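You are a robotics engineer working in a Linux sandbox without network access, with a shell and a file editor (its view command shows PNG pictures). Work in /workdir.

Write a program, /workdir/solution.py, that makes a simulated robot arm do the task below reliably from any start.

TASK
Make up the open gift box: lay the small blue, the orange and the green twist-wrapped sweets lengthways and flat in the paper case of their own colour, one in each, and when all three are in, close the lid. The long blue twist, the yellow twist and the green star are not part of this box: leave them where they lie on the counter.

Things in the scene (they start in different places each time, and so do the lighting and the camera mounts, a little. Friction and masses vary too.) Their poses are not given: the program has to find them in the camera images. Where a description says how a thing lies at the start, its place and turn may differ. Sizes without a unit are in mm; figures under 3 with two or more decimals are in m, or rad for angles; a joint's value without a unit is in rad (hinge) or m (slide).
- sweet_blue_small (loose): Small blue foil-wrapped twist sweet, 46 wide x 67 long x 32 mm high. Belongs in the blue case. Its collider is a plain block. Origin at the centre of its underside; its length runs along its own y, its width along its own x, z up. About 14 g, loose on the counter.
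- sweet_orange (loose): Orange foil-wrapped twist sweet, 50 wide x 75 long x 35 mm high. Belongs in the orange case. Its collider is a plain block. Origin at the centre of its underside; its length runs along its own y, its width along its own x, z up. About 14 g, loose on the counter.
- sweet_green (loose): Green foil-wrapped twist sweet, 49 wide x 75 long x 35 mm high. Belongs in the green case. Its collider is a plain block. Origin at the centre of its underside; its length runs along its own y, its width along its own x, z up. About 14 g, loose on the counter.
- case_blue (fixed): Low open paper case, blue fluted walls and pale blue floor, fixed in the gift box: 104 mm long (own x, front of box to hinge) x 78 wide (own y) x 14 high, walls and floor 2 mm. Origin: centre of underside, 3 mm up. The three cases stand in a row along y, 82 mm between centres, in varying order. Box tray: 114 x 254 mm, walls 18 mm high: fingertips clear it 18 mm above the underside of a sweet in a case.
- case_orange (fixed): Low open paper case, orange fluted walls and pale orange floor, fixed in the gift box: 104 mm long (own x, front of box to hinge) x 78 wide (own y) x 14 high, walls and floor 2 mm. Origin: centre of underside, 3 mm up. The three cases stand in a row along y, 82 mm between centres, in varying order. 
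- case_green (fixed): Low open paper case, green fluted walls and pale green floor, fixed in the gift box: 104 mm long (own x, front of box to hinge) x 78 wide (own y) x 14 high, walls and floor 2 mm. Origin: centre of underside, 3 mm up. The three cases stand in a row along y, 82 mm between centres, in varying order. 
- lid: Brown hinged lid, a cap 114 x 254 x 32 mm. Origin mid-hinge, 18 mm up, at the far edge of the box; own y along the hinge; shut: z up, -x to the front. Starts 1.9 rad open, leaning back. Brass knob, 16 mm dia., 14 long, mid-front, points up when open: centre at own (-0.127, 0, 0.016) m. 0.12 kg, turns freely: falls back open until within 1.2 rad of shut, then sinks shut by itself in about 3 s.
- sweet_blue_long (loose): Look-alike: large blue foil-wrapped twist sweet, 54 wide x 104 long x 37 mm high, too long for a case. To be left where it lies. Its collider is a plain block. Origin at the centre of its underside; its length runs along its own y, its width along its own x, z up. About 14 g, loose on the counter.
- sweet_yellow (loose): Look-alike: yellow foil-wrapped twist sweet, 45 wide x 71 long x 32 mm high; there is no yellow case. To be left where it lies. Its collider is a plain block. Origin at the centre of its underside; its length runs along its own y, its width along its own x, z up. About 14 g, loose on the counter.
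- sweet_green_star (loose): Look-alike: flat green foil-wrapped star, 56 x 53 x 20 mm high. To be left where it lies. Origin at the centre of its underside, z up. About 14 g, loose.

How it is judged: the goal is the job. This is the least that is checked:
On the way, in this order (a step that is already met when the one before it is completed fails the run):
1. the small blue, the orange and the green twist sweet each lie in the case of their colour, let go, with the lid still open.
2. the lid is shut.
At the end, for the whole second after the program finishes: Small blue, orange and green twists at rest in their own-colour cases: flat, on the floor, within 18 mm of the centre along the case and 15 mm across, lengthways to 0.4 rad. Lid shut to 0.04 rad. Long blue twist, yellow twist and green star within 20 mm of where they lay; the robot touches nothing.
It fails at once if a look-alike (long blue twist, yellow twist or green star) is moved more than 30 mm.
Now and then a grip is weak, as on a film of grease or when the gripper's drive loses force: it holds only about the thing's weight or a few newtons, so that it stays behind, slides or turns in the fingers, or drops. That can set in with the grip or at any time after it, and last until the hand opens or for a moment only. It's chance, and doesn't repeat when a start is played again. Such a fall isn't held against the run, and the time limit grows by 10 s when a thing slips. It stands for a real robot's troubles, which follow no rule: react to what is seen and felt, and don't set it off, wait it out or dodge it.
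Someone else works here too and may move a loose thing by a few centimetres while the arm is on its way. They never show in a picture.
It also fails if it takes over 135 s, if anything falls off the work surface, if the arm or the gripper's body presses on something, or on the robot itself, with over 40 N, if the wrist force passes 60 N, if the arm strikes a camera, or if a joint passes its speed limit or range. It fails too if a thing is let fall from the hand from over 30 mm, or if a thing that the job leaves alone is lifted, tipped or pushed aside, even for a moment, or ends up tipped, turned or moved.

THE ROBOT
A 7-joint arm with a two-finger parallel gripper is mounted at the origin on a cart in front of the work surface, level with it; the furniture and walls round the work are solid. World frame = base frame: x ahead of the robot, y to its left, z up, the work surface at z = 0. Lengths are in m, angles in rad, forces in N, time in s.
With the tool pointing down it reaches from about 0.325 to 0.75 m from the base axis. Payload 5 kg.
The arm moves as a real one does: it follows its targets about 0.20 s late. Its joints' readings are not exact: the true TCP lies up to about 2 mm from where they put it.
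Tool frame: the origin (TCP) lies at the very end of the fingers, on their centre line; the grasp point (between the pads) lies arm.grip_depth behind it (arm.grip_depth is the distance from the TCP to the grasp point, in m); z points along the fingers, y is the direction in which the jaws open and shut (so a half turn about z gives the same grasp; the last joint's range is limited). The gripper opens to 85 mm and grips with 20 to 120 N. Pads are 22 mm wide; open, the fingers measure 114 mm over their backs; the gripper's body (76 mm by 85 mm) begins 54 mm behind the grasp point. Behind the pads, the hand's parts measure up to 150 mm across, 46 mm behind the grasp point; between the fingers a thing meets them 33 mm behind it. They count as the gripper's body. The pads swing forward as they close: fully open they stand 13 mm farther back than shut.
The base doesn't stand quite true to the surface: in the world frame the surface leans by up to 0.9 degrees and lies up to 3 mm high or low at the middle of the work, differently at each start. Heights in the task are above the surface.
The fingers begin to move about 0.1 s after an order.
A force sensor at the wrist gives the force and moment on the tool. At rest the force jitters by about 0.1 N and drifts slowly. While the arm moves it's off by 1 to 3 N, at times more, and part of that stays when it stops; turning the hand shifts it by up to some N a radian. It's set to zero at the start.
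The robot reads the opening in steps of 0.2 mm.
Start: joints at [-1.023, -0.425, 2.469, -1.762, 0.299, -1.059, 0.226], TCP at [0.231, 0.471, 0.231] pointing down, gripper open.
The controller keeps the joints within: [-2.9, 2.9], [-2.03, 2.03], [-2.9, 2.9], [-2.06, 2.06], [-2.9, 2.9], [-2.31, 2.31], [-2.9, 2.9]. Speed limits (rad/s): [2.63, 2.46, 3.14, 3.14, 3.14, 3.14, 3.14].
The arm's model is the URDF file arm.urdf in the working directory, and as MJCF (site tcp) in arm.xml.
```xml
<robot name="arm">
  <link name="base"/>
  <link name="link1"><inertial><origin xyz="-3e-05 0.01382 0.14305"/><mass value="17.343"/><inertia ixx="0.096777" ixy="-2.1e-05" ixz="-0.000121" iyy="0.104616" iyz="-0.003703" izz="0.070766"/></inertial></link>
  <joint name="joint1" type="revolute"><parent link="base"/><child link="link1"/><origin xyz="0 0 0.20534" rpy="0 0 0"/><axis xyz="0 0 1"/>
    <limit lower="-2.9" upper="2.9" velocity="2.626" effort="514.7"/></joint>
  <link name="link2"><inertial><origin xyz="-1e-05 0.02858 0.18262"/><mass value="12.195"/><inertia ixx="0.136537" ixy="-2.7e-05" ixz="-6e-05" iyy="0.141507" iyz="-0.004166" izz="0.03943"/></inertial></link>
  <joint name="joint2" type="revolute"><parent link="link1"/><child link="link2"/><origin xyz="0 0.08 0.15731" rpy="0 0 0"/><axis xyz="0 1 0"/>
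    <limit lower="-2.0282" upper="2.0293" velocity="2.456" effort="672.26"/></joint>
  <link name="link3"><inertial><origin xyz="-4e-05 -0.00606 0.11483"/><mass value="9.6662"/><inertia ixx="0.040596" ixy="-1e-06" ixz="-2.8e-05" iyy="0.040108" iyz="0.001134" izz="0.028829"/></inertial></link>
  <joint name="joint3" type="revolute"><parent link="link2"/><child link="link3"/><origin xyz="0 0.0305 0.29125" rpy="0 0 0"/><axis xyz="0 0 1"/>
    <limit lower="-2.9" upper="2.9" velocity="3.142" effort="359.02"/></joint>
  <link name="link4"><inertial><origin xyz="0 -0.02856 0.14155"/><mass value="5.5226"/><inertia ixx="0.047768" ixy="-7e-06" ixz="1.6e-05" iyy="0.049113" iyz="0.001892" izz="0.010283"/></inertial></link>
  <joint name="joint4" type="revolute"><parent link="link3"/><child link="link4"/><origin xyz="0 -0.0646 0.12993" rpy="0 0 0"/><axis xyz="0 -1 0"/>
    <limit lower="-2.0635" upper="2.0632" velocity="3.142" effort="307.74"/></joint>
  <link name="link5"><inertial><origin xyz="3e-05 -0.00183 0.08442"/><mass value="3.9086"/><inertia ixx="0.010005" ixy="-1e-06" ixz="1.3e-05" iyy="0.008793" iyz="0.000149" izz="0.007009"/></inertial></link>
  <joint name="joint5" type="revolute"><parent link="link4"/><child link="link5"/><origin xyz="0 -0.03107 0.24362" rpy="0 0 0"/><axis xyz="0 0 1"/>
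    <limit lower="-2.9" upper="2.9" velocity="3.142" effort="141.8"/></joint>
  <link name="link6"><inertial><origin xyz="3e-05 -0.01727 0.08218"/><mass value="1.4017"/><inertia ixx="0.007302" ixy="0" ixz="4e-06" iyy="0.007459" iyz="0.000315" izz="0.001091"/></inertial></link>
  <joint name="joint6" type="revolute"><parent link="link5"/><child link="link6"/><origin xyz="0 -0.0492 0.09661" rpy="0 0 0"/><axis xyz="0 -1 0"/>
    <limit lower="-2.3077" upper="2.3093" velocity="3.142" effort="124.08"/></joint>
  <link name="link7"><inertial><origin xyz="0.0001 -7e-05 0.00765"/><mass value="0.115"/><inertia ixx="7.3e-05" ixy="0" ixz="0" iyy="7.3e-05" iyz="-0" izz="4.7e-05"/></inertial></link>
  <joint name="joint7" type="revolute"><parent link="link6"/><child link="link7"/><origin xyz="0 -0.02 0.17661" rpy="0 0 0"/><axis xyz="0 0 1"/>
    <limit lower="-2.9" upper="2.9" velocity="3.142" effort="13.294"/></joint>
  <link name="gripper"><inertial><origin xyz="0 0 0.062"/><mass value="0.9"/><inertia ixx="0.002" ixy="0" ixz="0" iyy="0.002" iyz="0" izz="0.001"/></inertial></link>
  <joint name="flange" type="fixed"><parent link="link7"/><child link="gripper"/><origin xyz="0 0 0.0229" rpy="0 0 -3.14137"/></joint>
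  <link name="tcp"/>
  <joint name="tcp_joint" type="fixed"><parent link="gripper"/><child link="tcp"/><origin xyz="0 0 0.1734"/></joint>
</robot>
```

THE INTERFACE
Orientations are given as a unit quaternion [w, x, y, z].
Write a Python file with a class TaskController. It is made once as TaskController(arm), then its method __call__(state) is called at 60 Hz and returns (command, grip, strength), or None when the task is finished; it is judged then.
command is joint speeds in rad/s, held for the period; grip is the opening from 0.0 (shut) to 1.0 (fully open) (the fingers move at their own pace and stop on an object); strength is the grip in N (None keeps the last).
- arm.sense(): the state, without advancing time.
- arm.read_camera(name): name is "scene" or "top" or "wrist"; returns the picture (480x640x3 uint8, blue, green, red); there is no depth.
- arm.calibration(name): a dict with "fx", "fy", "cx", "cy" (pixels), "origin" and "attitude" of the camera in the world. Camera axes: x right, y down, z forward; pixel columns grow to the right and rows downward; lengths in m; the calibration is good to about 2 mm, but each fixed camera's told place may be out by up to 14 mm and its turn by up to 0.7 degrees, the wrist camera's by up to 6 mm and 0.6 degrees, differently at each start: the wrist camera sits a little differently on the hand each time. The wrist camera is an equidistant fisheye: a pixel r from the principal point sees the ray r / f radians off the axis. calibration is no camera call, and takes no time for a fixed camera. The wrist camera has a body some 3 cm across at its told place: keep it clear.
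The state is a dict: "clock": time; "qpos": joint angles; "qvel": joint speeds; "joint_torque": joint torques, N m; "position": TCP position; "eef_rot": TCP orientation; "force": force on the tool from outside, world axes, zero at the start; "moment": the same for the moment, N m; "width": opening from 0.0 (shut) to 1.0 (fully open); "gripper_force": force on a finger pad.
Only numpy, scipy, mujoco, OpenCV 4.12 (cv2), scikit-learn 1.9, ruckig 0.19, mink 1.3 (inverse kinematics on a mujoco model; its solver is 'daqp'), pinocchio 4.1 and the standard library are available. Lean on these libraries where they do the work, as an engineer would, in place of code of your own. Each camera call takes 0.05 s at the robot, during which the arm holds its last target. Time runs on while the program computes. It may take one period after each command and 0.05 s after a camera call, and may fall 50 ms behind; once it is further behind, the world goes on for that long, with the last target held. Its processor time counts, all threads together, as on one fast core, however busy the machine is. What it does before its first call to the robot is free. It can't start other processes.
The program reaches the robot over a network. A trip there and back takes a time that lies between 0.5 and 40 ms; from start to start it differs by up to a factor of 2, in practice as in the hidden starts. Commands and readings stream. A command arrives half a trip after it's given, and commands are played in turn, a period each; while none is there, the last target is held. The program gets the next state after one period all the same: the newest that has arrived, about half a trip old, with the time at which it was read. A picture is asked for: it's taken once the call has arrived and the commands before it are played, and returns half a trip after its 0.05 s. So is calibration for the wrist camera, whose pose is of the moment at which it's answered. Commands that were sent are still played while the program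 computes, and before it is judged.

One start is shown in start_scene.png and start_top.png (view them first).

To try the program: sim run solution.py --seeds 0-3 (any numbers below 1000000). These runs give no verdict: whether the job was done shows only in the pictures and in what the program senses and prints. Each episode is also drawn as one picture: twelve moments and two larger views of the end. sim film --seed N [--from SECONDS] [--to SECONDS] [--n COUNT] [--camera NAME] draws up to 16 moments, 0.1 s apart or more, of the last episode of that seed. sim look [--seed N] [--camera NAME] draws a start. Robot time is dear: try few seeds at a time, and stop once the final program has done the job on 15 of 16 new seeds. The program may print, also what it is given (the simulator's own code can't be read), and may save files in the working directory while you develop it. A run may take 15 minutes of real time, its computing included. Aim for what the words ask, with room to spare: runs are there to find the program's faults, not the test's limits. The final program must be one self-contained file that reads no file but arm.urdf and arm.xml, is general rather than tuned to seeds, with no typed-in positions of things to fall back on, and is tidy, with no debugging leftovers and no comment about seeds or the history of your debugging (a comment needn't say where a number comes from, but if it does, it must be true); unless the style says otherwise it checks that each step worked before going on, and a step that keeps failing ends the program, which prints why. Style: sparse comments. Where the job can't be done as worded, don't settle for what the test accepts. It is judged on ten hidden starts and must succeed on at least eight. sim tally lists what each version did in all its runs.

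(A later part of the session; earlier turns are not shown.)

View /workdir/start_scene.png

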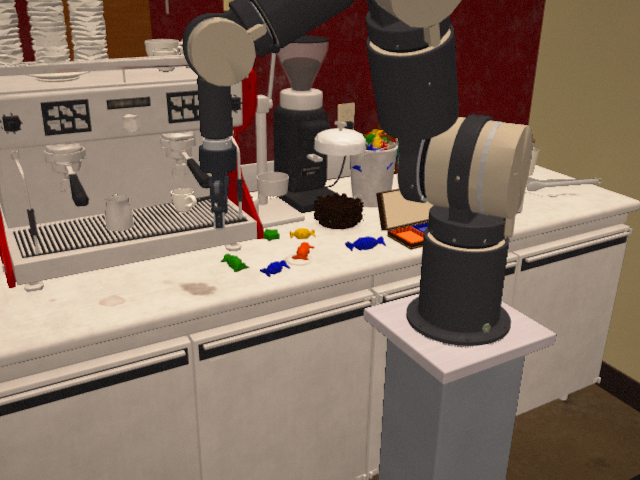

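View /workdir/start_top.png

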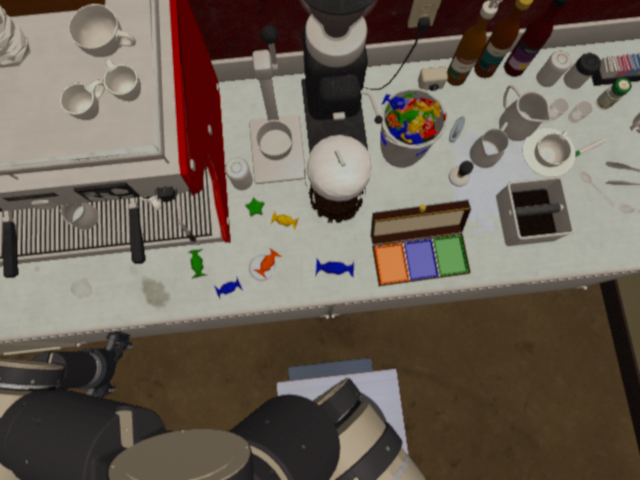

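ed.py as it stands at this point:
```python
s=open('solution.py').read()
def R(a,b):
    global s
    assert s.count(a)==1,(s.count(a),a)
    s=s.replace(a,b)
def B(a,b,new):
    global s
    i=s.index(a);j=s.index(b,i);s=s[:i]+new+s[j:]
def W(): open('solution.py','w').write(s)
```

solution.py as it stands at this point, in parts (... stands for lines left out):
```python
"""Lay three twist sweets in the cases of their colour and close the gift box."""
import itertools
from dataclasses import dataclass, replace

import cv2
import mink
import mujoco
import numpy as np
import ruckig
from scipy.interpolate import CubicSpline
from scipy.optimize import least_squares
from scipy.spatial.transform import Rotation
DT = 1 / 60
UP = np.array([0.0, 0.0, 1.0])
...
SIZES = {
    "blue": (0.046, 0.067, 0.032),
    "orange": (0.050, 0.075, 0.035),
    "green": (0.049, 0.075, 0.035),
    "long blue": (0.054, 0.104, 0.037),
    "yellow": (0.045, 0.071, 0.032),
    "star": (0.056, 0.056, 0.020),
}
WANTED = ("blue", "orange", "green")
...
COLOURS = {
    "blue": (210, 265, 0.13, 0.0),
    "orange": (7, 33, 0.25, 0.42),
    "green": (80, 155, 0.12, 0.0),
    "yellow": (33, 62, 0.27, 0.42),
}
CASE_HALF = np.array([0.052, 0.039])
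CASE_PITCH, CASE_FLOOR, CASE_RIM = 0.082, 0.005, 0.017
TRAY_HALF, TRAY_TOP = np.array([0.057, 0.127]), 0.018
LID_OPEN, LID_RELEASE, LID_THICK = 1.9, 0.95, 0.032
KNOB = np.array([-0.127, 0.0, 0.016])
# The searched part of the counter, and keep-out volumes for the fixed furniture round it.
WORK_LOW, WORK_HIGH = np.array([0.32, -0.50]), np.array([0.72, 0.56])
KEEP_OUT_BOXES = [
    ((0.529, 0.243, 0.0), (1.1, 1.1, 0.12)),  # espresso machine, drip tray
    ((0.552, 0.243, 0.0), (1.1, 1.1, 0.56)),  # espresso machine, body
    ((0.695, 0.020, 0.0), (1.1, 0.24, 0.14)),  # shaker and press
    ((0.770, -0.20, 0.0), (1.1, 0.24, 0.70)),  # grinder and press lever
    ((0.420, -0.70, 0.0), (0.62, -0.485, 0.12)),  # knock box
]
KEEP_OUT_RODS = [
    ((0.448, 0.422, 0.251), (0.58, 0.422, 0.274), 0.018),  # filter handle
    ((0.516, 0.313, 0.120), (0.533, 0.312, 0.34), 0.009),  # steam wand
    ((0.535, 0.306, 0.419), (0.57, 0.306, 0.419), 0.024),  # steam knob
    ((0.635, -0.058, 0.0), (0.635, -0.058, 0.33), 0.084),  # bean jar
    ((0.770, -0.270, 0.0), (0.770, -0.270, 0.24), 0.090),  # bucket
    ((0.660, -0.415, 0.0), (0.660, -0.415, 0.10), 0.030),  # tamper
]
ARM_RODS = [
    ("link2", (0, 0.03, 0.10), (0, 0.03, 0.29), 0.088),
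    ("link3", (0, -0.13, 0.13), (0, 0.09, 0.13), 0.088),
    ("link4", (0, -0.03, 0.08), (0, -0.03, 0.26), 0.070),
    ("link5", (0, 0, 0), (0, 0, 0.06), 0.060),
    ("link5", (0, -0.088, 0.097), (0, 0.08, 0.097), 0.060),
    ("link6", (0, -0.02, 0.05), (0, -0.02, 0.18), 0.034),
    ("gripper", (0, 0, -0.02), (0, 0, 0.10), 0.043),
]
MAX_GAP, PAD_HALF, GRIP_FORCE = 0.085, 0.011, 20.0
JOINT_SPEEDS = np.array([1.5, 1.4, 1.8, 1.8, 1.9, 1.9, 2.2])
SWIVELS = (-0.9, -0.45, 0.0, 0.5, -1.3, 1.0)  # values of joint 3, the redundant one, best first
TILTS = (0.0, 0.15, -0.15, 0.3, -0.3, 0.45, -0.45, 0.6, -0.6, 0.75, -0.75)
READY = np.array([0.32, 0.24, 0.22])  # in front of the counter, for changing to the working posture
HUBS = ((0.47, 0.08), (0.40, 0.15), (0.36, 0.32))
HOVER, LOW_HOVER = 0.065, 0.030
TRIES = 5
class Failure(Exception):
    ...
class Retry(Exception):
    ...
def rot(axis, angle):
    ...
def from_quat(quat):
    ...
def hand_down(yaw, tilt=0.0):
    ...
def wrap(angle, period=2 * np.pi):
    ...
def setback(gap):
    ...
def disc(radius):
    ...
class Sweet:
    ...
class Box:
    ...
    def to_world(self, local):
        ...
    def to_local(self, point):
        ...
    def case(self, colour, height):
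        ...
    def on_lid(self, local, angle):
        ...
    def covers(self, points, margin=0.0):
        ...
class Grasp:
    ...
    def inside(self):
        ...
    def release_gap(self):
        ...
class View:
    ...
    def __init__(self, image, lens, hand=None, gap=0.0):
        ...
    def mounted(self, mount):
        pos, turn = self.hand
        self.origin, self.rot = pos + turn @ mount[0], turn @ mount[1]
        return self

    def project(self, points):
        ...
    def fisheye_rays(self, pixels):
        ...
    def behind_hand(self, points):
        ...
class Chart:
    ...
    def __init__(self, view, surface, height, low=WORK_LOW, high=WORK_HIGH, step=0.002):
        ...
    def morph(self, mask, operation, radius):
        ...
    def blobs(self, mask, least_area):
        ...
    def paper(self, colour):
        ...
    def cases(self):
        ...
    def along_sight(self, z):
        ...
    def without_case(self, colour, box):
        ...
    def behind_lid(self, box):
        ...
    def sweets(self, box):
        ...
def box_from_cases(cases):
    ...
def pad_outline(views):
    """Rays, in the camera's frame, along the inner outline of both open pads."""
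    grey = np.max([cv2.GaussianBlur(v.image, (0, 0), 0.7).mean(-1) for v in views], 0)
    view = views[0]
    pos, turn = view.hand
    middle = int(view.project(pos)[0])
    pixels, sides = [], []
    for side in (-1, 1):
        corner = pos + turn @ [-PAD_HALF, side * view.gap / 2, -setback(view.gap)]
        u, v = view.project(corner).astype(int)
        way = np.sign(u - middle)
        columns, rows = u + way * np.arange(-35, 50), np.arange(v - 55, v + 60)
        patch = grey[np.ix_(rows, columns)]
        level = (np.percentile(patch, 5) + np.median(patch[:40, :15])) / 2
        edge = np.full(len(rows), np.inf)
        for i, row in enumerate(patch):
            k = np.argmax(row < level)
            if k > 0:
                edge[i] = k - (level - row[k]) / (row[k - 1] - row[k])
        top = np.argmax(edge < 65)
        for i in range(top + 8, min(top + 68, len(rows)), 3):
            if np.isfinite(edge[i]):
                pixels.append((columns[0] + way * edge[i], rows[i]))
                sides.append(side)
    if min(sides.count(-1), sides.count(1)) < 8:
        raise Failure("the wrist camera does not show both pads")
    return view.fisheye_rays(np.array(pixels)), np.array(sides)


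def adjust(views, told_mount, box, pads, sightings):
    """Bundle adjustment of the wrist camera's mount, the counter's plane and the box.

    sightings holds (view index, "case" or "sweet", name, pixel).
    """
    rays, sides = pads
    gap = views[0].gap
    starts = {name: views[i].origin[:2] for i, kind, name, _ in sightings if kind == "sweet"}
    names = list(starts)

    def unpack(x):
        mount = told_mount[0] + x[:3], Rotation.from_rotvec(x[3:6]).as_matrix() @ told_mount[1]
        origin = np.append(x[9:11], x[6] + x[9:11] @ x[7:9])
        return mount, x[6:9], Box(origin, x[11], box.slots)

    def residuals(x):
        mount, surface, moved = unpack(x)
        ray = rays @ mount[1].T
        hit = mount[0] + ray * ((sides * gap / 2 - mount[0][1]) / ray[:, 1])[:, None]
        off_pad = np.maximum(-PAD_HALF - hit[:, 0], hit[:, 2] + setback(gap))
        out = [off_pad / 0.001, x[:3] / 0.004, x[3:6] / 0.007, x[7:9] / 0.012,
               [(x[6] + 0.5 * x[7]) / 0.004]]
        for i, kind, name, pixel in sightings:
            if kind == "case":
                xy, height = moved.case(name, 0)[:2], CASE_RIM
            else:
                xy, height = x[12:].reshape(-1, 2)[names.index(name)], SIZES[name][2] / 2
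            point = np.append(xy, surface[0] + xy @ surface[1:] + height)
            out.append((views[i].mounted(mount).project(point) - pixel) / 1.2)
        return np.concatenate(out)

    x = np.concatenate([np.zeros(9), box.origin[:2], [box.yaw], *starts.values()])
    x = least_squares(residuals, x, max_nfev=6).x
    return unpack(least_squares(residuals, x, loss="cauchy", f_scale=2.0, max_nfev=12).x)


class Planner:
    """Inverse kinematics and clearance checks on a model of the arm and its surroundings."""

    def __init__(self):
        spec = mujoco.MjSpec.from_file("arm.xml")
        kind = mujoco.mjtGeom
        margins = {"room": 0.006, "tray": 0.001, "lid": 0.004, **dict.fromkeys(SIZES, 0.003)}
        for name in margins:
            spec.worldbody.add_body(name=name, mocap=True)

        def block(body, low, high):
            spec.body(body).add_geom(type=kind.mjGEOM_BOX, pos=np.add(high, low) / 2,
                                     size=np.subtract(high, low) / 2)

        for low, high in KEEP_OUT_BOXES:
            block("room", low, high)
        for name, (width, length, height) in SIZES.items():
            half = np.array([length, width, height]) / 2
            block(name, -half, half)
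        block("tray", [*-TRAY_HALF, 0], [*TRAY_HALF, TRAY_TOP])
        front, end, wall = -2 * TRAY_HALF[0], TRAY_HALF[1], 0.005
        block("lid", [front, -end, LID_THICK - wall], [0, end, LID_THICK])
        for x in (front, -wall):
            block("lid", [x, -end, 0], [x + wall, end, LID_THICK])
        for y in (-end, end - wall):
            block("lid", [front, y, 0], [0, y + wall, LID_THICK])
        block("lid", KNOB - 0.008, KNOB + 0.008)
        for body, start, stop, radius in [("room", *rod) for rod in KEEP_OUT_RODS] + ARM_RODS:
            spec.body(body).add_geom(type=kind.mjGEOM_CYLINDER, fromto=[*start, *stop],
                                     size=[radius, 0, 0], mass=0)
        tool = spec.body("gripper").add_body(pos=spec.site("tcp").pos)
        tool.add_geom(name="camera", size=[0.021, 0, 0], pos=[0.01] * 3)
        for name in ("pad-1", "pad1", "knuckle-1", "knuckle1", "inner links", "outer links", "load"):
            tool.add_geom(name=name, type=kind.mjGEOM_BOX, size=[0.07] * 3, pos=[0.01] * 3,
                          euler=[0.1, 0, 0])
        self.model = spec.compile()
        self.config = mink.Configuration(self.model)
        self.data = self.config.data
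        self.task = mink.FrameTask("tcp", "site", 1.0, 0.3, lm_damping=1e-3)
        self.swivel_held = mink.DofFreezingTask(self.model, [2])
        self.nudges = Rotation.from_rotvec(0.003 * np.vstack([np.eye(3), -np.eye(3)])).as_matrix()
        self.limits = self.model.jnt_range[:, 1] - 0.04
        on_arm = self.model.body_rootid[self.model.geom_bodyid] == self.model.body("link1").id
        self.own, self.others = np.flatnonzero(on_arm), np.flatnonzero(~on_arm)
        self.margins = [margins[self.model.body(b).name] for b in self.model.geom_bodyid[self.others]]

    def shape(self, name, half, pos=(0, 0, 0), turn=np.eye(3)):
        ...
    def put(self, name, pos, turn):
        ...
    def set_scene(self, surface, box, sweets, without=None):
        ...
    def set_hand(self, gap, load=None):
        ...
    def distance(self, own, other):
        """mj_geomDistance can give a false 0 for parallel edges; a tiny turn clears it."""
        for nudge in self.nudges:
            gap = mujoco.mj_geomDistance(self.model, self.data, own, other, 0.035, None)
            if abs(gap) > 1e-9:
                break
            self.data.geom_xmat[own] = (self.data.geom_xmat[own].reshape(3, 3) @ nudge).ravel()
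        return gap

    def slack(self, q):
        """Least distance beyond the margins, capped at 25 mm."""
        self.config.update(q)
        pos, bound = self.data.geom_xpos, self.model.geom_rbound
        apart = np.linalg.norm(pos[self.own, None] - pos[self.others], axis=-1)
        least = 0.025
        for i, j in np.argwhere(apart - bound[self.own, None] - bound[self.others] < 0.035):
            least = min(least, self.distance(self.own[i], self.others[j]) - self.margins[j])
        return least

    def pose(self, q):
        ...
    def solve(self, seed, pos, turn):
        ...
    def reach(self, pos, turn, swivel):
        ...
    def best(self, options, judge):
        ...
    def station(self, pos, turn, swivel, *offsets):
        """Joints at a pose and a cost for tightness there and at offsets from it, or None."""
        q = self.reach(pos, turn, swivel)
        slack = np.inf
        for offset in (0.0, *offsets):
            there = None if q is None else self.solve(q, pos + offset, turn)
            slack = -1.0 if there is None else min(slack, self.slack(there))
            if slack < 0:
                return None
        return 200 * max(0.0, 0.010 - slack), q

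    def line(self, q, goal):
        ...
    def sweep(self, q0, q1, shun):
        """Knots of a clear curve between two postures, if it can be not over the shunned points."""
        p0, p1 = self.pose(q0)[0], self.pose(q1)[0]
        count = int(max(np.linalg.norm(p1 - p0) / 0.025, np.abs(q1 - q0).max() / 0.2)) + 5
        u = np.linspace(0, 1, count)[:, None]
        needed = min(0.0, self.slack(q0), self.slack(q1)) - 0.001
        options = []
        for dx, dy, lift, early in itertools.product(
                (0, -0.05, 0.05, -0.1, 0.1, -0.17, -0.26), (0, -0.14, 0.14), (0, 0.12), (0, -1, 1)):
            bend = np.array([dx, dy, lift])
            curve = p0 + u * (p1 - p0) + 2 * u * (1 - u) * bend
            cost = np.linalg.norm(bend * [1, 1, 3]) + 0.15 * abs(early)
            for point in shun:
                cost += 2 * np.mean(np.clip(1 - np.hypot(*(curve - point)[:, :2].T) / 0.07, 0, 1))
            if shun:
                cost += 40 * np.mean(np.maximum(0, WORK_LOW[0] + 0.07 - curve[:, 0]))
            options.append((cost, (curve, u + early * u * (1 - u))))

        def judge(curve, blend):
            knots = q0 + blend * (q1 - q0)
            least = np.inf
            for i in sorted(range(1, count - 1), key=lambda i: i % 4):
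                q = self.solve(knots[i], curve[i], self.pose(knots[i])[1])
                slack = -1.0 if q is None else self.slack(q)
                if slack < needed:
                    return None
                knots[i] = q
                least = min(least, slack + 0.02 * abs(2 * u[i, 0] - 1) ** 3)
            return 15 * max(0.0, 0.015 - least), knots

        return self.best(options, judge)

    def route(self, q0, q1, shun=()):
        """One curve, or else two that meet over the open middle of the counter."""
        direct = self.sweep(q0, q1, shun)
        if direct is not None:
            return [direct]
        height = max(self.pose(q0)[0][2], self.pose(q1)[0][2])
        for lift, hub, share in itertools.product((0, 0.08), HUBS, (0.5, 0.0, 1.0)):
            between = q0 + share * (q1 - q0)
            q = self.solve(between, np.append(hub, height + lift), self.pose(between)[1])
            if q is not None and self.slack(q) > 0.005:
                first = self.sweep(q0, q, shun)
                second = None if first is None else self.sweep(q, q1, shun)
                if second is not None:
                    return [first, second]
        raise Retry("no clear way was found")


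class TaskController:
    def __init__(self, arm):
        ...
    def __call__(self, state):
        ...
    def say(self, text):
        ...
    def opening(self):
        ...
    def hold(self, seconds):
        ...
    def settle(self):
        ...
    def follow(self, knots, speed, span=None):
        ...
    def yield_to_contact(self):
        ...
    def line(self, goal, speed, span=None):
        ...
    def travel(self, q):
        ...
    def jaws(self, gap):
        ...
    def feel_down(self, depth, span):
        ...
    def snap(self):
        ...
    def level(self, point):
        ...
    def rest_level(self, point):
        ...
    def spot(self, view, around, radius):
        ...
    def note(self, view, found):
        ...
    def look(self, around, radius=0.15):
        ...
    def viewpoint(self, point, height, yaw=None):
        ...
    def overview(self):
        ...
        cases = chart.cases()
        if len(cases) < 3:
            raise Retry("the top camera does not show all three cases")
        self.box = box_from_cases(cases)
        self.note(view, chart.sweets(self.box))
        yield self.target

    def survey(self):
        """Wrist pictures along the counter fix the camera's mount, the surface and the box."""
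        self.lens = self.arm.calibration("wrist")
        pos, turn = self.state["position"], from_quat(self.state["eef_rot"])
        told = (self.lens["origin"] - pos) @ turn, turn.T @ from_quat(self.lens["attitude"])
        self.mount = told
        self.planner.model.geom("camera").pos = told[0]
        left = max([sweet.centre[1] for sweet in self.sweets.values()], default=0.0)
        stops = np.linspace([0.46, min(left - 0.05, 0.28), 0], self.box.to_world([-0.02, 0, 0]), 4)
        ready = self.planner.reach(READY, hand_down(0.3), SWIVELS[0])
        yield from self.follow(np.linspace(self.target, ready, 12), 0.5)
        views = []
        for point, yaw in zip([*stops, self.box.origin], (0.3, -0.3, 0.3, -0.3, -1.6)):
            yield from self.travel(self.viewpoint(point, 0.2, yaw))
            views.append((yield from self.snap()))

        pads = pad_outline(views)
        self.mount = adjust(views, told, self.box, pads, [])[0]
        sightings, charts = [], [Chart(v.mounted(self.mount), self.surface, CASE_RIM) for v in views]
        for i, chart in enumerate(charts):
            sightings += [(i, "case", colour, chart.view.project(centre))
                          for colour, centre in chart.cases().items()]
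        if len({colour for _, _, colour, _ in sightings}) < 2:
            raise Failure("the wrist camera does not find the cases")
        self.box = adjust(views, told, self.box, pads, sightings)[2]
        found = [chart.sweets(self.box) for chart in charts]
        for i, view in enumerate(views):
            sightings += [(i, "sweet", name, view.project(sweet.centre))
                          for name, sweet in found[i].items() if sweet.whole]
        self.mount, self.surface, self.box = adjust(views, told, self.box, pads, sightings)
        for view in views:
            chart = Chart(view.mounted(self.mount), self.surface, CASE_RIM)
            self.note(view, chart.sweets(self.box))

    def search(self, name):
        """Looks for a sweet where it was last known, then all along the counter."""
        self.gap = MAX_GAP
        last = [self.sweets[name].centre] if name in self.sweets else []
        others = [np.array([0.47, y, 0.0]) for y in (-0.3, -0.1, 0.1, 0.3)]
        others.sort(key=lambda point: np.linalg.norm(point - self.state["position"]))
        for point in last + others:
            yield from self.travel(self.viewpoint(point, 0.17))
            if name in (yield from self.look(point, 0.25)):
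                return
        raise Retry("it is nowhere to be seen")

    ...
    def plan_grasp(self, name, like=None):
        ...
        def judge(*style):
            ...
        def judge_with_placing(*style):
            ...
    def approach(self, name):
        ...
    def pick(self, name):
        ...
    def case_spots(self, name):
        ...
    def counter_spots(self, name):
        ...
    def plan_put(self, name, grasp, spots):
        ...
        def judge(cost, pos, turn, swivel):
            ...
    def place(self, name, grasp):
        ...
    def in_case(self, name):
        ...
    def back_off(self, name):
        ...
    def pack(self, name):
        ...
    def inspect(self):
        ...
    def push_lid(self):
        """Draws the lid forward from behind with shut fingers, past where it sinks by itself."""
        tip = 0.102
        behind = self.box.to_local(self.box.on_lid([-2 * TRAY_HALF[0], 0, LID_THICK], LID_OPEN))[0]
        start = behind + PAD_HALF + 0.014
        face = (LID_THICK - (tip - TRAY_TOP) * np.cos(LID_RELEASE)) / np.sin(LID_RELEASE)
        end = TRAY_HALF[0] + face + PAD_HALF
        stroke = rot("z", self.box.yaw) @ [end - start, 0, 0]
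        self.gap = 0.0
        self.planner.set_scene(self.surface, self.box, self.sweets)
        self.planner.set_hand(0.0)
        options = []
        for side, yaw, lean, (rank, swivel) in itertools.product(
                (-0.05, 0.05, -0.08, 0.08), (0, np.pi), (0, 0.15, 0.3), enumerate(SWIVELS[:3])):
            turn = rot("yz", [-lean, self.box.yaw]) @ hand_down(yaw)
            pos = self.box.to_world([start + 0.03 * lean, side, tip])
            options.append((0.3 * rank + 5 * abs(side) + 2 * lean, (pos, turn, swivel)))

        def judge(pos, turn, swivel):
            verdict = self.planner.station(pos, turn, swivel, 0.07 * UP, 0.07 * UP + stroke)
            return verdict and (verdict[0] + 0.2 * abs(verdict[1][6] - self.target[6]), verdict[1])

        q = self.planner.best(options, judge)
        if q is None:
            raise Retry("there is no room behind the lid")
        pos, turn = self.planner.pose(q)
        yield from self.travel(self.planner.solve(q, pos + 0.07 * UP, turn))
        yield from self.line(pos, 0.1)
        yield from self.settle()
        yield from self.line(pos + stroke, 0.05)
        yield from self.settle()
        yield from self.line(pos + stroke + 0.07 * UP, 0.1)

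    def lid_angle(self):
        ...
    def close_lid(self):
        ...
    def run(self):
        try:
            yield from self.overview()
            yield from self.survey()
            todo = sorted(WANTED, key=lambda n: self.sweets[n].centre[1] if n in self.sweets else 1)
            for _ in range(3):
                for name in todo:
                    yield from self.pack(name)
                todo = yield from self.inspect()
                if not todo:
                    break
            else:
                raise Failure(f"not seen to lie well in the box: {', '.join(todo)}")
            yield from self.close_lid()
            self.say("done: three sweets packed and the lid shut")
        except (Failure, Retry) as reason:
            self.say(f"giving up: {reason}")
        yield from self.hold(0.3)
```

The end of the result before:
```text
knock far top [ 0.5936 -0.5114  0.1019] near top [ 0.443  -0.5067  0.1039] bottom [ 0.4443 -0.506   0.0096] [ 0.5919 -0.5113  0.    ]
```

```bash
cd /workdir; sed -i 's/((0.420, -0.70, 0.0), (0.62, -0.485, 0.12))/((0.435, -0.70, 0.0), (0.60, -0.503, 0.11))/' solution.py; OMP_NUM_THREADS=1 OPENBLAS_NUM_THREADS=1 python t2.py
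```

```text
100 1.3 FAIL lid there is no room behind the lid Box(origin=array([ 0.498, -0.315, -0.   ]), yaw=np.float64(-0.2701491321725219), slots={'orange': -1, 'blue': 0, 'green': 1})
102 2.9 orange [0.621 0.212] -0.36 (3, 0.45, 0.5, -0.012, 0.016, 0.017)
102 2.9 green [0.463 0.309] -1.32 (1, -0.15, 0.0, 0.012, 0.016, 0.017)
104 1.8 blue [0.499 0.332] 1.08 (3, 0.75, -0.9, -0.012, 0.016, 0.017)
106 1.5 blue [0.46  0.031] -0.37 (3, 0.0, -0.9, 0, 0.016, 0.017)
107 1.9 green [0.488 0.446] 1.21 (1, -0.6, -0.9, 0.012, 0.016, 0.017)
109 1.8 orange [0.492 0.335] 1.41 (1, -0.6, -0.9, 0, 0.016, 0.017)
111 1.3 orange [0.439 0.444] 1.40 (2, -0.6, 0.0, 0, 0.016, 0.017)
114 1.8 green [0.486 0.323] 1.30 (1, -0.45, -0.9, 0, 0.016, 0.017)
116 2.2 green [0.502 0.29 ] -1.42 (3, 0.75, -0.9, -0.012, 0.016, 0.017)
118 1.9 FAIL grasp orange [0.598 0.209] -0.64 there is no room for the hand
122 0.9 FAIL lid there is no room behind the lid Box(origin=array([ 0.512, -0.294, -0.   ]), yaw=np.float64(-0.1830462622979033), slots={'green': -1, 'orange': 0, 'blue': 1})
125 1.8 orange [0.6   0.086] 0.66 (3, 0.0, 1.0, 0, 0.016, 0.017)
126 1.3 orange [ 0.472 -0.036] 0.71 (3, 0.0, -0.45, 0, 0.016, 0.017)
130 2.3 orange [0.625 0.168] -1.28 (3, 0.6, -0.9, -0.012, 0.016, 0.017)
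130 2.3 green [0.453 0.399] -1.04 (0, -0.6, -0.9, 0, 0.016, 0.017)
133 1.4 orange [0.464 0.466] 0.36 (0, -0.75, -0.9, 0, 0.016, 0.017)
134 0.8 FAIL lid there is no room behind the lid Box(origin=array([ 0.495, -0.251, -0.   ]), yaw=np.float64(0.14584773547282448), slots={'blue': -1, 'green': 0, 'orange': 1})
135 1.8 orange [0.633 0.148] 1.28 (3, 0.45, -0.45, 0, 0.016, 0.017)
136 1.7 green [0.519 0.212] -0.84 (1, -0.45, -0.9, 0, 0.016, 0.017)
141 2.1 blue [0.637 0.129] 1.35 (3, 0.3, 0.5, 0, 0.016, 0.017)
144 2.0 orange [0.491 0.361] 0.73 (2, 0.75, -0.9, -0.024, 0.016, 0.017)
144 2.0 FAIL lid there is no room behind the lid Box(origin=array([ 0.507, -0.298, -0.   ]), yaw=np.float64(-0.25741418895134843), slots={'green': -1, 'orange': 0, 'blue': 1})
145 2.6 FAIL grasp blue [0.615 0.201] -0.77 there is no room for the hand
145 2.6 orange [0.463 0.34 ] -1.53 (1, -0.15, -0.45, 0, 0.016, 0.017)
145 2.6 FAIL lid there is no room behind the lid Box(origin=array([ 0.522, -0.316, -0.   ]), yaw=np.float64(-0.18782418872530862), slots={'green': -1, 'blue': 0, 'orange': 1})
147 2.3 FAIL grasp orange [0.614 0.205] 0.02 there is no room for the hand
148 2.5 orange [0.491 0.257] -0.54 (2, 0.6, -0.9, -0.024, 0.016, 0.017)
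153 1.2 FAIL lid there is no room behind the lid Box(origin=array([ 0.491, -0.245, -0.   ]), yaw=np.float64(0.20404892015815698), slots={'green': -1, 'orange': 0, 'blue': 1})
154 3.2 green [0.501 0.337] 1.48 (1, -0.6, -0.9, 0.012, 0.016, 0.017)
155 2.5 orange [0.462 0.403] -1.33 (0, -0.6, -0.9, 0, 0.01, 0.017)
157 2.2 green [0.596 0.194] -0.76 (3, 0.6, -0.9, -0.012, 0.016, 0.017)
158 2.2 orange [0.524 0.191] -0.29 (1, -0.15, 0.5, 0, 0.016, 0.017)
170 1.3 green [0.445 0.395] -0.85 (0, -0.6, -0.9, 0, 0.016, 0.017)
171 1.9 blue [0.474 0.355] 1.17 (3, 0.6, -0.9, 0, 0.016, 0.017)
173 1.9 green [0.479 0.349] -0.62 (2, 0.75, -0.9, 0, 0.016, 0.017)
173 1.9 PARK green
175 1.7 orange [0.48  0.331] 1.57 (1, -0.45, -0.45, 0, 0.016, 0.017)
177 1.9 green [0.511 0.256] -0.89 (3, 0.75, -0.9, 0, 0.016, 0.017)
179 2.3 orange [0.488 0.328] -0.74 (2, 0.75, -0.9, -0.012, 0.016, 0.017)
179 2.3 PARK orange
180 1.8 blue [0.552 0.054] 0.84 (1, 0.0, -0.9, 0, 0.016, 0.017)
182 1.9 orange [0.482 0.337] 1.56 (1, -0.45, -0.45, 0, 0.016, 0.017)
186 1.6 blue [0.464 0.308] 1.52 (1, -0.3, -0.45, 0, 0.016, 0.017)
190 1.3 blue [ 0.491 -0.021] 1.24 (1, 0.0, 0.0, 0, 0.016, 0.017)
191 2.0 orange [0.528 0.201] -0.74 (3, 0.45, -0.9, 0, 0.016, 0.017)
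193 1.9 green [0.44  0.337] 1.40 (1, 0.0, -0.9, 0, 0.016, 0.017)
198 2.2 orange [0.466 0.347] -0.99 (3, 0.3, -0.9, -0.012, 0.016, 0.017)
199 2.9 green [0.597 0.141] 0.83 (1, 0.3, -0.45, 0, 0.016, 0.017)
199 2.9 blue [0.478 0.352] -0.73 (2, 0.75, -0.9, 0, 0.016, 0.017)
1.293255989 3.155181269
```

```bash
cd /workdir; python - <<'E'
from ed import *
R('''        margins = {"room": 0.006, "tray": 0.001, "lid": 0.004, **dict.fromkeys(SIZES, 0.003)}
        for name in margins:''','''        for name in MARGINS:''')
R('[margins[self.model','[MARGINS[self.model')
R('''ARM_RODS = [''','''# The least and the comfortable distance between the robot and each obstacle.
MARGINS = {"room": (0.003, 0.022), "tray": (0.001, 0.003), "lid": (0.003, 0.011),
           **dict.fromkeys(SIZES, (0.002, 0.011))}
ARM_RODS = [''')
R('"""Least distance beyond the margins, capped at 25 mm."""','"""1 if all is comfortably clear, falling to 0 at the least allowed distance."""')
R("least = 0.025","least = 1.0")
R("[self.others] < 0.035","[self.others] < 0.025");R("other, 0.035, None","other, 0.025, None")
R("            least = min(least, self.distance(self.own[i], self.others[j]) - self.margins[j])\n","            low, high = self.margins[j]\n            least = min(least, (self.distance(self.own[i], self.others[j]) - low) / (high - low))\n")
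R("return 200 * max(0.0, 0.010 - slack), q","return 4 * (1 - slack) ** 2, q")
R("self.slack(q1)) - 0.001","self.slack(q1)) - 0.05")
R('''                least = min(least, slack + 0.02 * abs(2 * u[i, 0] - 1) ** 3)
            return 15 * max(0.0, 0.015 - least), knots''','''                least = min(least, slack + abs(2 * u[i, 0] - 1) ** 3)
            return 0.4 * (1 - least), knots''')
R("            least = np.inf\n            for i in sorted","            least = 1.0\n            for i in sorted")
R("self.slack(q) > 0.005","self.slack(q) > 0.5")
R("slack = -1.0 if q is None else self.slack(q)","slack = -np.inf if q is None else self.slack(q)")
W()
E
sed -i 's/if sl<.02/if sl<1/' t2.py
cat > t5.py <<'E'
from solution import *
P=Planner();P.model.geom('camera').pos=[.076,.005,-.141]
for o,yaw in (([.495,-.251,0],.146),([.522,-.316,0],-.188)):
  b=Box(np.array(o),yaw,{});P.set_scene(np.zeros(3),b,{});P.set_hand(0)
  for side,fl,lean in itertools.product((-.05,.05),(0,np.pi),(0,.15,.3)):
    turn = rot("yz", [-lean, yaw]) @ hand_down(fl);pos=b.to_world([.149+.03*lean,side,.102]);r=[]
    for off in ([0,0,0],[0,0,.07],[-.1,0,.07]):
        q=P.reach(pos+off,turn,-.9);r.append(None if q is None else round(P.slack(q),2))
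    print(side,fl,lean,pos.round(3),r)
E
python t5.py
```

```text
-0.05 0 0 [ 0.65  -0.279  0.102] [-1.11, -0.52, 1.0]
-0.05 0 0.15 [ 0.654 -0.278  0.102] [-0.59, 0.37, 1.0]
-0.05 0 0.3 [ 0.659 -0.277  0.102] [-0.25, 0.41, 1.0]
-0.05 3.141592653589793 0 [ 0.65  -0.279  0.102] [-0.81, -0.52, 1.0]
-0.05 3.141592653589793 0.15 [ 0.654 -0.278  0.102] [-0.44, 0.37, 1.0]
-0.05 3.141592653589793 0.3 [ 0.659 -0.277  0.102] [-0.04, 0.41, 1.0]
0.05 0 0 [ 0.635 -0.18   0.102] [-1.65, -1.65, 0.54]
0.05 0 0.15 [ 0.64  -0.179  0.102] [-1.6, -1.6, 0.91]
0.05 0 0.3 [ 0.644 -0.179  0.102] [-1.51, -1.51, 1.0]
0.05 3.141592653589793 0 [ 0.635 -0.18   0.102] [-1.65, -1.65, 1.0]
0.05 3.141592653589793 0.15 [ 0.64  -0.179  0.102] [-1.6, -1.6, 1.0]
0.05 3.141592653589793 0.3 [ 0.644 -0.179  0.102] [-1.51, -1.51, 1.0]
-0.05 0 0 [ 0.659 -0.393  0.102] [-0.05, None, 1.0]
-0.05 0 0.15 [ 0.663 -0.394  0.102] [-0.14, 1.0, 1.0]
-0.05 0 0.3 [ 0.668 -0.395  0.102] [-0.23, 1.0, 1.0]
-0.05 3.141592653589793 0 [ 0.659 -0.393  0.102] [None, None, 1.0]
-0.05 3.141592653589793 0.15 [ 0.663 -0.394  0.102] [-0.14, 1.0, 1.0]
-0.05 3.141592653589793 0.3 [ 0.668 -0.395  0.102] [-0.23, 1.0, 1.0]
0.05 0 0 [ 0.678 -0.295  0.102] [-2.13, -1.35, 1.0]
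0.05 0 0.15 [ 0.682 -0.296  0.102] [-1.8, -1.06, 1.0]
0.05 0 0.3 [ 0.687 -0.296  0.102] [-1.43, -1.12, 1.0]
0.05 3.141592653589793 0 [ 0.678 -0.295  0.102] [-2.13, None, 1.0]
0.05 3.141592653589793 0.15 [ 0.682 -0.296  0.102] [-1.8, -1.06, 1.0]
0.05 3.141592653589793 0.3 [ 0.687 -0.296  0.102] [-1.43, -1.12, 1.0]
```

```bash
cd /workdir; python - <<'E'
from ed import *
R("((0.770, -0.270, 0.0), (0.770, -0.270, 0.24), 0.090)","((0.765, -0.270, 0.0), (0.765, -0.270, 0.22), 0.085)")
R("start = behind + PAD_HALF + 0.014","start = behind + PAD_HALF + 0.011")
R("(-0.05, 0.05, -0.08, 0.08), (0, np.pi), (0, 0.15, 0.3), enumerate(SWIVELS[:3])","(-0.04, 0.04, -0.07, 0.07, -0.105, 0.105), (0, np.pi), (0, 0.2, 0.4), enumerate(SWIVELS[:3])")
R("start + 0.03 * lean","start + 0.02 * lean")
import ed
ed.s=ed.s.replace("0.07 * UP","0.06 * UP")
W()
E
OMP_NUM_THREADS=1 OPENBLAS_NUM_THREADS=1 python t2.py | grep -v "0.017)"
cat > dev.py <<'E'

import pickle as _pk, glob as _gl, os as _os
_Base = TaskController
class TaskController(_Base):
    def __init__(s, arm):
        super().__init__(arm); s.log=[]; s.views=[]; s.tag=None
    def __call__(s, st):
        s.log.append((st['clock'],*st['position'],*st['force'],st['width']*.085,st['gripper_force'],s.gap))
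        return super().__call__(st)
    def dump(s):
        if s.tag is None: s.tag='d/r_%.4f_%.4f.pkl'%tuple(s.arm.calibration('top')['origin'][:2]); print('LOG',s.tag)
        _pk.dump(dict(log=np.array(s.log),views=s.views,lens=s.lens,mount=s.mount,surface=s.surface,box=vars(s.box),grips=None),open(s.tag,'wb'))
    def snap(s):
        v=yield from super().snap(); s.views.append((s.state['clock'],v.image,v.hand,v.gap)); return v
    def survey(s):
        yield from super().survey(); np.set_printoptions(precision=4,suppress=True)
        s.say(f'surface {s.surface} mount {s.mount[0]} box {s.box.origin} {s.box.yaw:.3f} {list(s.sweets)}')
    def pick(s,n):
        g=yield from super().pick(n); s.say(f'picked {n} {g.sweet.centre} {wrap(g.sweet.yaw,np.pi):.2f} {g.style} w {s.opening():.4f}'); s.g=g; return g
    def feel_down(s,d,sp):
        z=s.state['position'][2]; k=len(s.log); r=yield from super().feel_down(d,sp); z1=s.state['position'][2]
        yield from s.hold(.2); F=np.array(s.log[k:])[:,6]
        s.say(f'feel {r} planned {1000*(d-.004):.0f} got {1000*(z-z1):.1f} peak {F.max()-F[0]:.1f}'); return r
    def in_case(s,n):
        r=super().in_case(n)
        if n in s.sweets and s.box.covers(s.sweets[n].centre):
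            w=s.sweets[n]; t=f'   {n} off {1000*(s.box.to_local(w.centre)-s.box.to_local(s.box.case(n,0)))[:2].round(4)} yaw {wrap(w.yaw-s.box.yaw,np.pi):.2f}'
            if t!=getattr(s,'last',''): print(t)
            s.last=t
        return r
    def run(s):
        try: yield from super().run()
        finally: s.dump()
E
cat > go.sh <<'E'
cat solution.py dev.py > run_dev.py; sim run run_dev.py --seeds $1
E
sh go.sh 0
```

```text
118 1.5 FAIL grasp orange [0.598 0.209] -0.64 there is no room for the hand
144 1.8 FAIL lid there is no room behind the lid Box(origin=array([ 0.507, -0.298, -0.   ]), yaw=np.float64(-0.25741418895134843), slots={'green': -1, 'orange': 0, 'blue': 1})
145 2.7 FAIL lid there is no room behind the lid Box(origin=array([ 0.522, -0.316, -0.   ]), yaw=np.float64(-0.18782418872530862), slots={'green': -1, 'blue': 0, 'orange': 1})
0.8246604500000001 2.9098220390000002
seed 0: stopped at 23.66 s: the arm or the gripper's body pressed on something with over 40 N (gripper body on espresso_machine_c4) (23.66 s, 4.32 s of it while the program computed)
  peaks (forces smoothed over 0.04 s; joint_speed as a share of its limit): {'wrist_N': 59.18, 'joint_speed': 0.67}
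  printed:
      10.4 s  surface [ 0.14   -0.5516  1.6387] mount [ 0.0742  0.0106 -0.2759] box [ 0.4526 -0.4523 -0.8508] -0.681 ['star', 'long blue', 'orange', 'green', 'blue', 'yellow']
      16.1 s  orange sweet: it is not where it was seen
    Exception ignored in: <generator object TaskController.run at 0x7fb00afe8a00>
    Traceback (most recent call last):
      File "/workdir/run_dev.py", line 1106, in run
        finally: s.dump()
      File "/workdir/run_dev.py", line 1084, in dump
        if s.tag is None: s.tag='d/r_%.4f_%.4f.pkl'%tuple(s.arm.calibration('top')['origin'][:2]); print('LOG',s.tag)
    ValueError: I/O operation on closed file.
seed 0 drawn, picture: /workdir/pics/film_6_0.png
1 run
```

```bash
cd /workdir; wc -l solution.py; python - <<'E'
s=open('dev.py').read()
s=s.replace("""        try: yield from super().run()
        finally: s.dump()""","""        yield from super().run()
        s.dump()
    def say(s,t):
        super().say(t); s.dump()""").replace("box=vars(s.box),grips=None","box=vars(s.box) if s.box else None")
open('dev.py','w').write(s)
E
(cat solution.py dev.py; cat <<'E'
    def pack(s,n):
        raise Failure('survey only')
E
) > run_dev.py; sim run run_dev.py --seeds 0; cat > show.py <<'E'
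import pickle,sys,cv2,numpy as np
D=pickle.load(open(sys.argv[1],'rb'));V=D['views'];idx=eval(sys.argv[2]) if len(sys.argv)>2 else range(len(V))
w=[]
for i in idx:
    im=V[i][1].copy();cv2.putText(im,f'{i} t={V[i][0]:.1f}',(5,470),0,.8,(0,255,255),2);w.append(im)
n=3 if len(w)<=9 else 5
while len(w)%n: w.append(w[0]*0)
m=np.vstack([np.hstack(w[i:i+n]) for i in range(0,len(w),n)]);cv2.imwrite('m.png',cv2.resize(m,None,fx=3/n,fy=3/n,interpolation=cv2.INTER_AREA))
E
python show.py d/r_0.2514*
```

View /workdir/m.png

```text
1073 solution.py
seed 0: ran (13.12 s, 1.07 s of it while the program computed)
  peaks (forces smoothed over 0.04 s; joint_speed as a share of its limit): {'wrist_N': 1.3, 'joint_speed': 0.67}
  printed:
      10.4 s  surface [ 0.3528 -0.9836  1.3574] mount [-0.0117 -0.0426 -0.251 ] box [ 0.6622 -0.5518 -1.0476] -0.653 ['star', 'long blue', 'orange', 'green', 'blue', 'yellow']
    LOG d/r_0.2514_0.0266.pkl
      10.4 s  giving up: survey only
seed 0 drawn, picture: /workdir/pics/film_7_0.png
1 run
```

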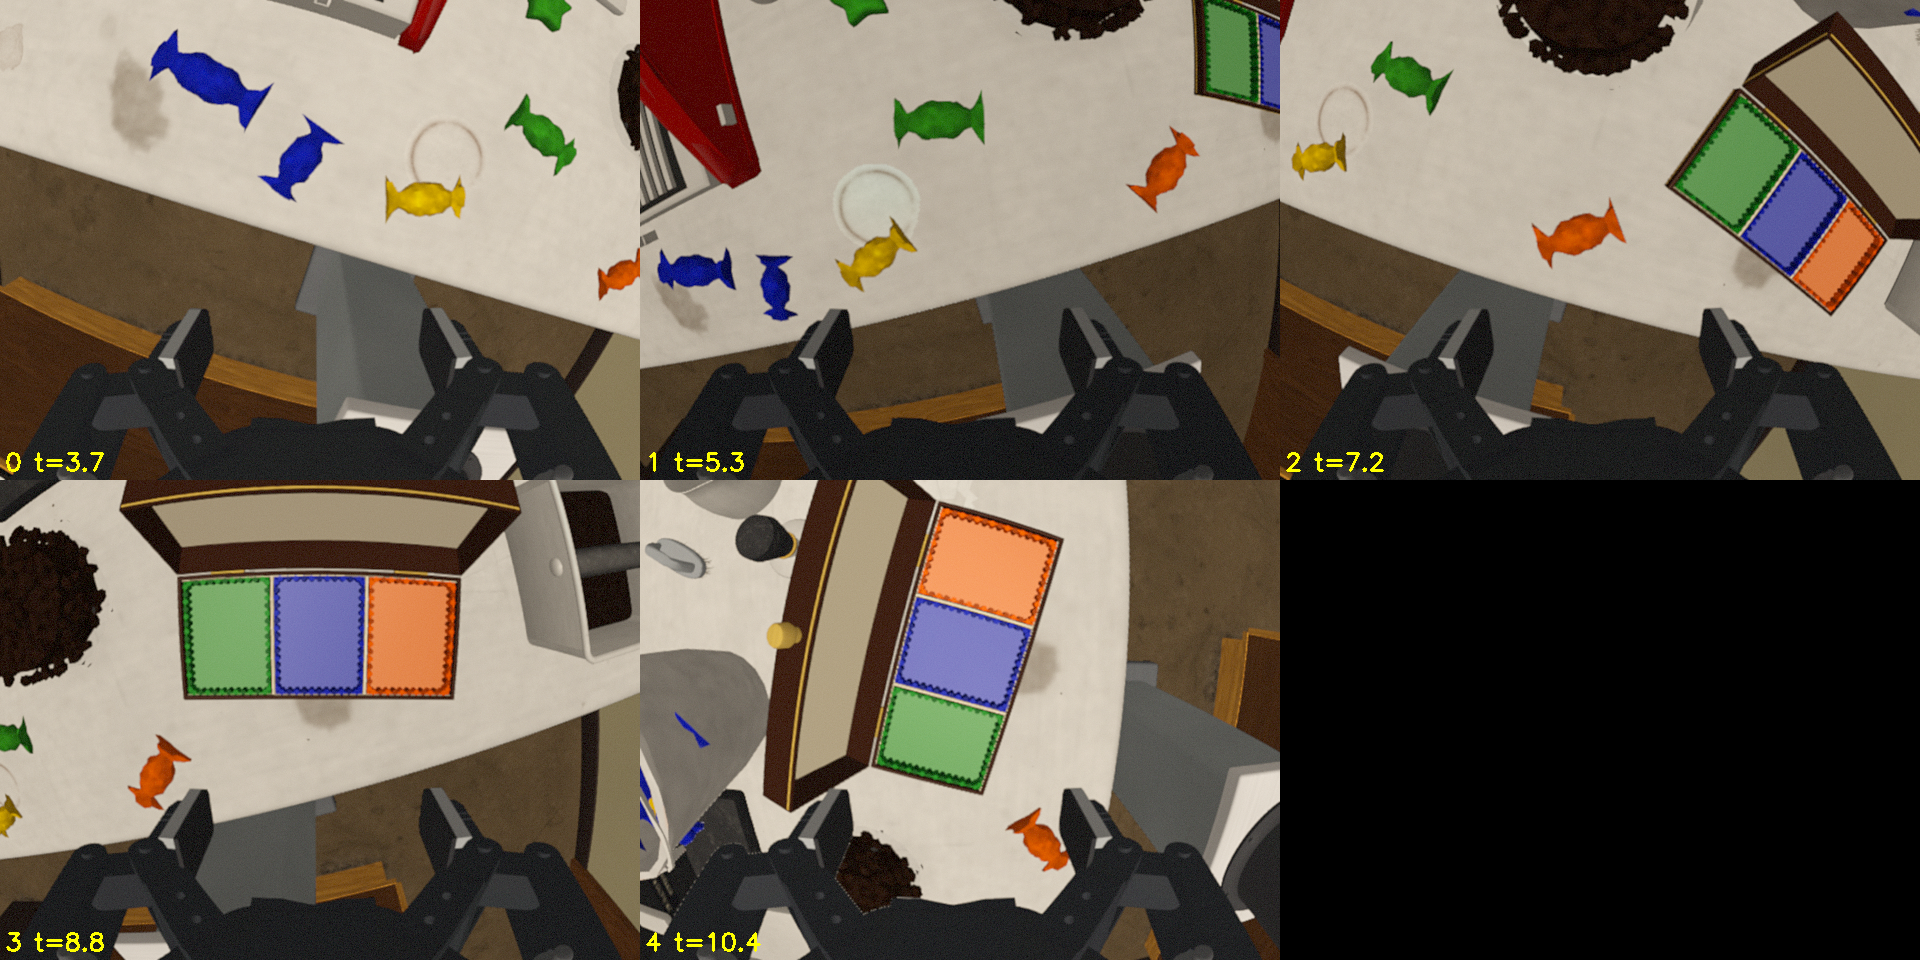

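```bash
cd /workdir; python - <<'E'
from ed import *
R("import itertools\n","import copy\nimport itertools\n")
R('''        self.origin, self.rot = pos + turn @ mount[0], turn @ mount[1]
        return self
''','''        view = copy.copy(self)
        view.origin, view.rot = pos + turn @ mount[0], turn @ mount[1]
        return view
''')
B('''        level = (np.percentile(patch, 5)''','''        top = np.argmax''','''        black = np.percentile(patch, 8)
        edge = np.full(len(rows), np.inf)
        for i, row in enumerate(patch):
            k = np.argmax(row < black + 22)
            if k > 4 and row[k - 4] > black + 45:
                edge[i] = np.interp(-(black + row[k - 4]) / 2, -row[k - 4:k + 2], range(k - 4, k + 2))
''')
B('''def adjust(''','''class Planner''','''def adjust(told_mount, box, pads, gap, cases=(), sweets=()):
    """Bundle adjustment of the wrist camera's mount, the counter's plane and the box.

    cases and sweets hold (view, name, point on the line of sight).
    """
    rays, sides = pads
    starts = {name: point[:2] for _, name, point in sweets}
    names = list(starts)
    pixels = [view.project(point) for view, _, point in (*cases, *sweets)]

    def unpack(x):
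        mount = told_mount[0] + x[:3], Rotation.from_rotvec(x[3:6]).as_matrix() @ told_mount[1]
        origin = np.append(x[9:11], x[6] + x[9:11] @ x[7:9])
        return mount, x[6:9], Box(origin, x[11], box.slots)

    def residuals(x):
        mount, surface, moved = unpack(x)
        ray = rays @ mount[1].T
        hit = mount[0] + ray * ((sides * gap / 2 - mount[0][1]) / ray[:, 1])[:, None]
        off_pad = np.maximum(-PAD_HALF - hit[:, 0], hit[:, 2] + setback(gap))
        out = [off_pad / 0.0015, x[:3] / 0.004, x[3:6] / 0.006, x[7:9] / 0.012,
               [(x[6] + 0.5 * x[7]) / 0.004], (x[9:12] - first[9:12]) / 0.1]
        things = [(view, moved.case(name, 0)[:2], CASE_RIM) for view, name, _ in cases]
        things += [(view, x[12:].reshape(-1, 2)[names.index(name)], SIZES[name][2] / 2)
                   for view, name, _ in sweets]
        for (view, xy, height), pixel in zip(things, pixels):
            point = np.append(xy, surface[0] + xy @ surface[1:] + height)
            out.append((view.mounted(mount).project(point) - pixel) / 1.2)
        return np.concatenate(out)

    x = first = np.concatenate([np.zeros(9), box.origin[:2], [box.yaw], *starts.values()])
    for loss in ("soft_l1", "cauchy"):
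        fit = least_squares(residuals, x, loss=loss, f_scale=2.0, x_scale=0.005, max_nfev=12)
        x = fit.x
    if np.median(np.abs(fit.fun)) > 2 or np.abs(x[:3]).max() > 0.012 or np.abs(x[3:9]).max() > 0.025:
        raise Retry("the wrist pictures do not agree with each other")
    return unpack(x)


''')
B('''    def survey(self):''','''    def search(''','''    def unfold(self):
        """Notes the camera's told mount and changes from the start posture to the working one."""
        self.lens = self.arm.calibration("wrist")
        pos, turn = self.state["position"], from_quat(self.state["eef_rot"])
        self.mount = (self.lens["origin"] - pos) @ turn, turn.T @ from_quat(self.lens["attitude"])
        self.planner.model.geom("camera").pos = self.mount[0]
        ready = self.planner.reach(READY, hand_down(0.3), SWIVELS[0])
        yield from self.follow(np.linspace(self.target, ready, 12), 0.5)

    def survey(self, height):
        """Wrist pictures along the counter fix the camera's mount, the surface and the box."""
        left = max([sweet.centre[1] for sweet in self.sweets.values()], default=0.0)
        stops = np.linspace([0.46, min(left - 0.05, 0.28), 0], self.box.to_world([-0.02, 0, 0]), 4)
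        views = []
        for point, yaw in zip([*stops, self.box.origin], (0.3, -1.2, 0.0, -0.3, -1.6)):
            yield from self.travel(self.viewpoint(point, height, yaw))
            views.append((yield from self.snap()))
        self.calibrate(views)

    def calibrate(self, views):
        known = self.mount, self.box, pad_outline(views), views[0].gap
        mount = adjust(*known)[0]
        charts = [Chart(view.mounted(mount), self.surface, CASE_RIM) for view in views]
        cases = [(chart.view, *case) for chart in charts for case in chart.cases().items()]
        if len({name for _, name, _ in cases}) < 2:
            raise Retry("the wrist camera does not find the cases")
        box = adjust(*known, cases)[2]
        found = [(chart.view, chart.sweets(box)) for chart in charts]
        sweets = [(view, name, sweet.centre) for view, seen in found
                  for name, sweet in seen.items() if sweet.whole]
        self.mount, self.surface, self.box = adjust(*known, cases, sweets)
        for view, seen in found:
            self.note(view, seen)

''')
R('raise Failure("the wrist camera does not show both pads")','raise Retry("the wrist camera does not show both pads")')
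R('''            yield from self.survey()
''','''            yield from self.unfold()
            try:
                yield from self.survey(0.2)
            except Retry as problem:
                self.say(f"survey: {problem}")
                yield from self.survey(0.17)
''')
W()
s=open('dev.py').read()
s=s.replace("def survey(s):","def survey(s,h):").replace("super().survey()","super().survey(h)")
open('dev.py','w').write(s)
E
cat > t6.py <<'E'
from solution import *
import solution,pickle,sys,time
np.set_printoptions(precision=4,suppress=True,linewidth=150)
ls=solution.least_squares
def L(*a,**k):
    r=ls(*a,**k)
    if k['loss']=='cauchy' and len(r.x)>12: print(r.fun.round(1),r.nfev)
    return r
solution.least_squares=L
for f in sys.argv[1:]:
    D=pickle.load(open(f,'rb'));c=TaskController(None);lens=D['lens']
    R=np.array([[ 0.4401,0.8979,0.0001],[ 0.8979,-0.4401,-0.0005],[-0.0004,0.0003,-1.]])
    c.mount=np.array([0.0761,0.0048,-0.141]),R.T@from_quat(lens['attitude']);c.lens=lens
    c.box=Box(**D['box'])
    if abs(c.box.origin[2])>.02: c.box=Box(np.array([.51,-.308,0]),-.29,D['box']['slots'])
    t=time.time();c.calibrate([View(v[1],lens,v[2],v[3]).mounted(c.mount) for v in D['views'][:5]])
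    print(c.mount[0],c.surface,c.surface@[1,.41,.06],c.box,time.time()-t)
E
python t6.py d/r_0.2514*
```

```text
[-0.2 -0.3 -0.2 -0.1 -0.1  0.  -0.  -0.1 -0.2 -0.4 -0.6 -0.2  0.5  0.4  0.3  0.4  0.4  0.4  0.4  0.4  0.4  0.4  0.3  0.4  0.3  0.3  0.3  0.3  0.1
 -0.3 -0.7 -0.8 -0.5 -0.4 -0.5 -0.5 -0.4 -0.1 -0.  -0.1  0.4 -1.   0.3 -1.6  1.3 -1.5 -0.3  1.1  0.8 -0.   0.   0.   0.5 -0.3 -0.1 -0.3  0.5  0.1
 -0.2  0.1 -0.1  0.  -0.5  0.   0.1 -0.2  0.3 -0.3  0.3  0.3 -0.3 -1.3  0.   0.  -0.1 -0.3  0.   0.   0.5 -0.2 -0.7  0.4  0.3 -0.  -0.5  0.3  0.1
  0.8  0.7 -0.1] 4
[ 0.0776  0.0007 -0.1397] [ 0.0051 -0.0036  0.0134] 0.00445413374931791 Box(origin=array([ 0.5066, -0.3075, -0.0008]), yaw=np.float64(-0.2864808165406356), slots={'orange': -1, 'blue': 0, 'green': 1}) 0.6892280578613281
```

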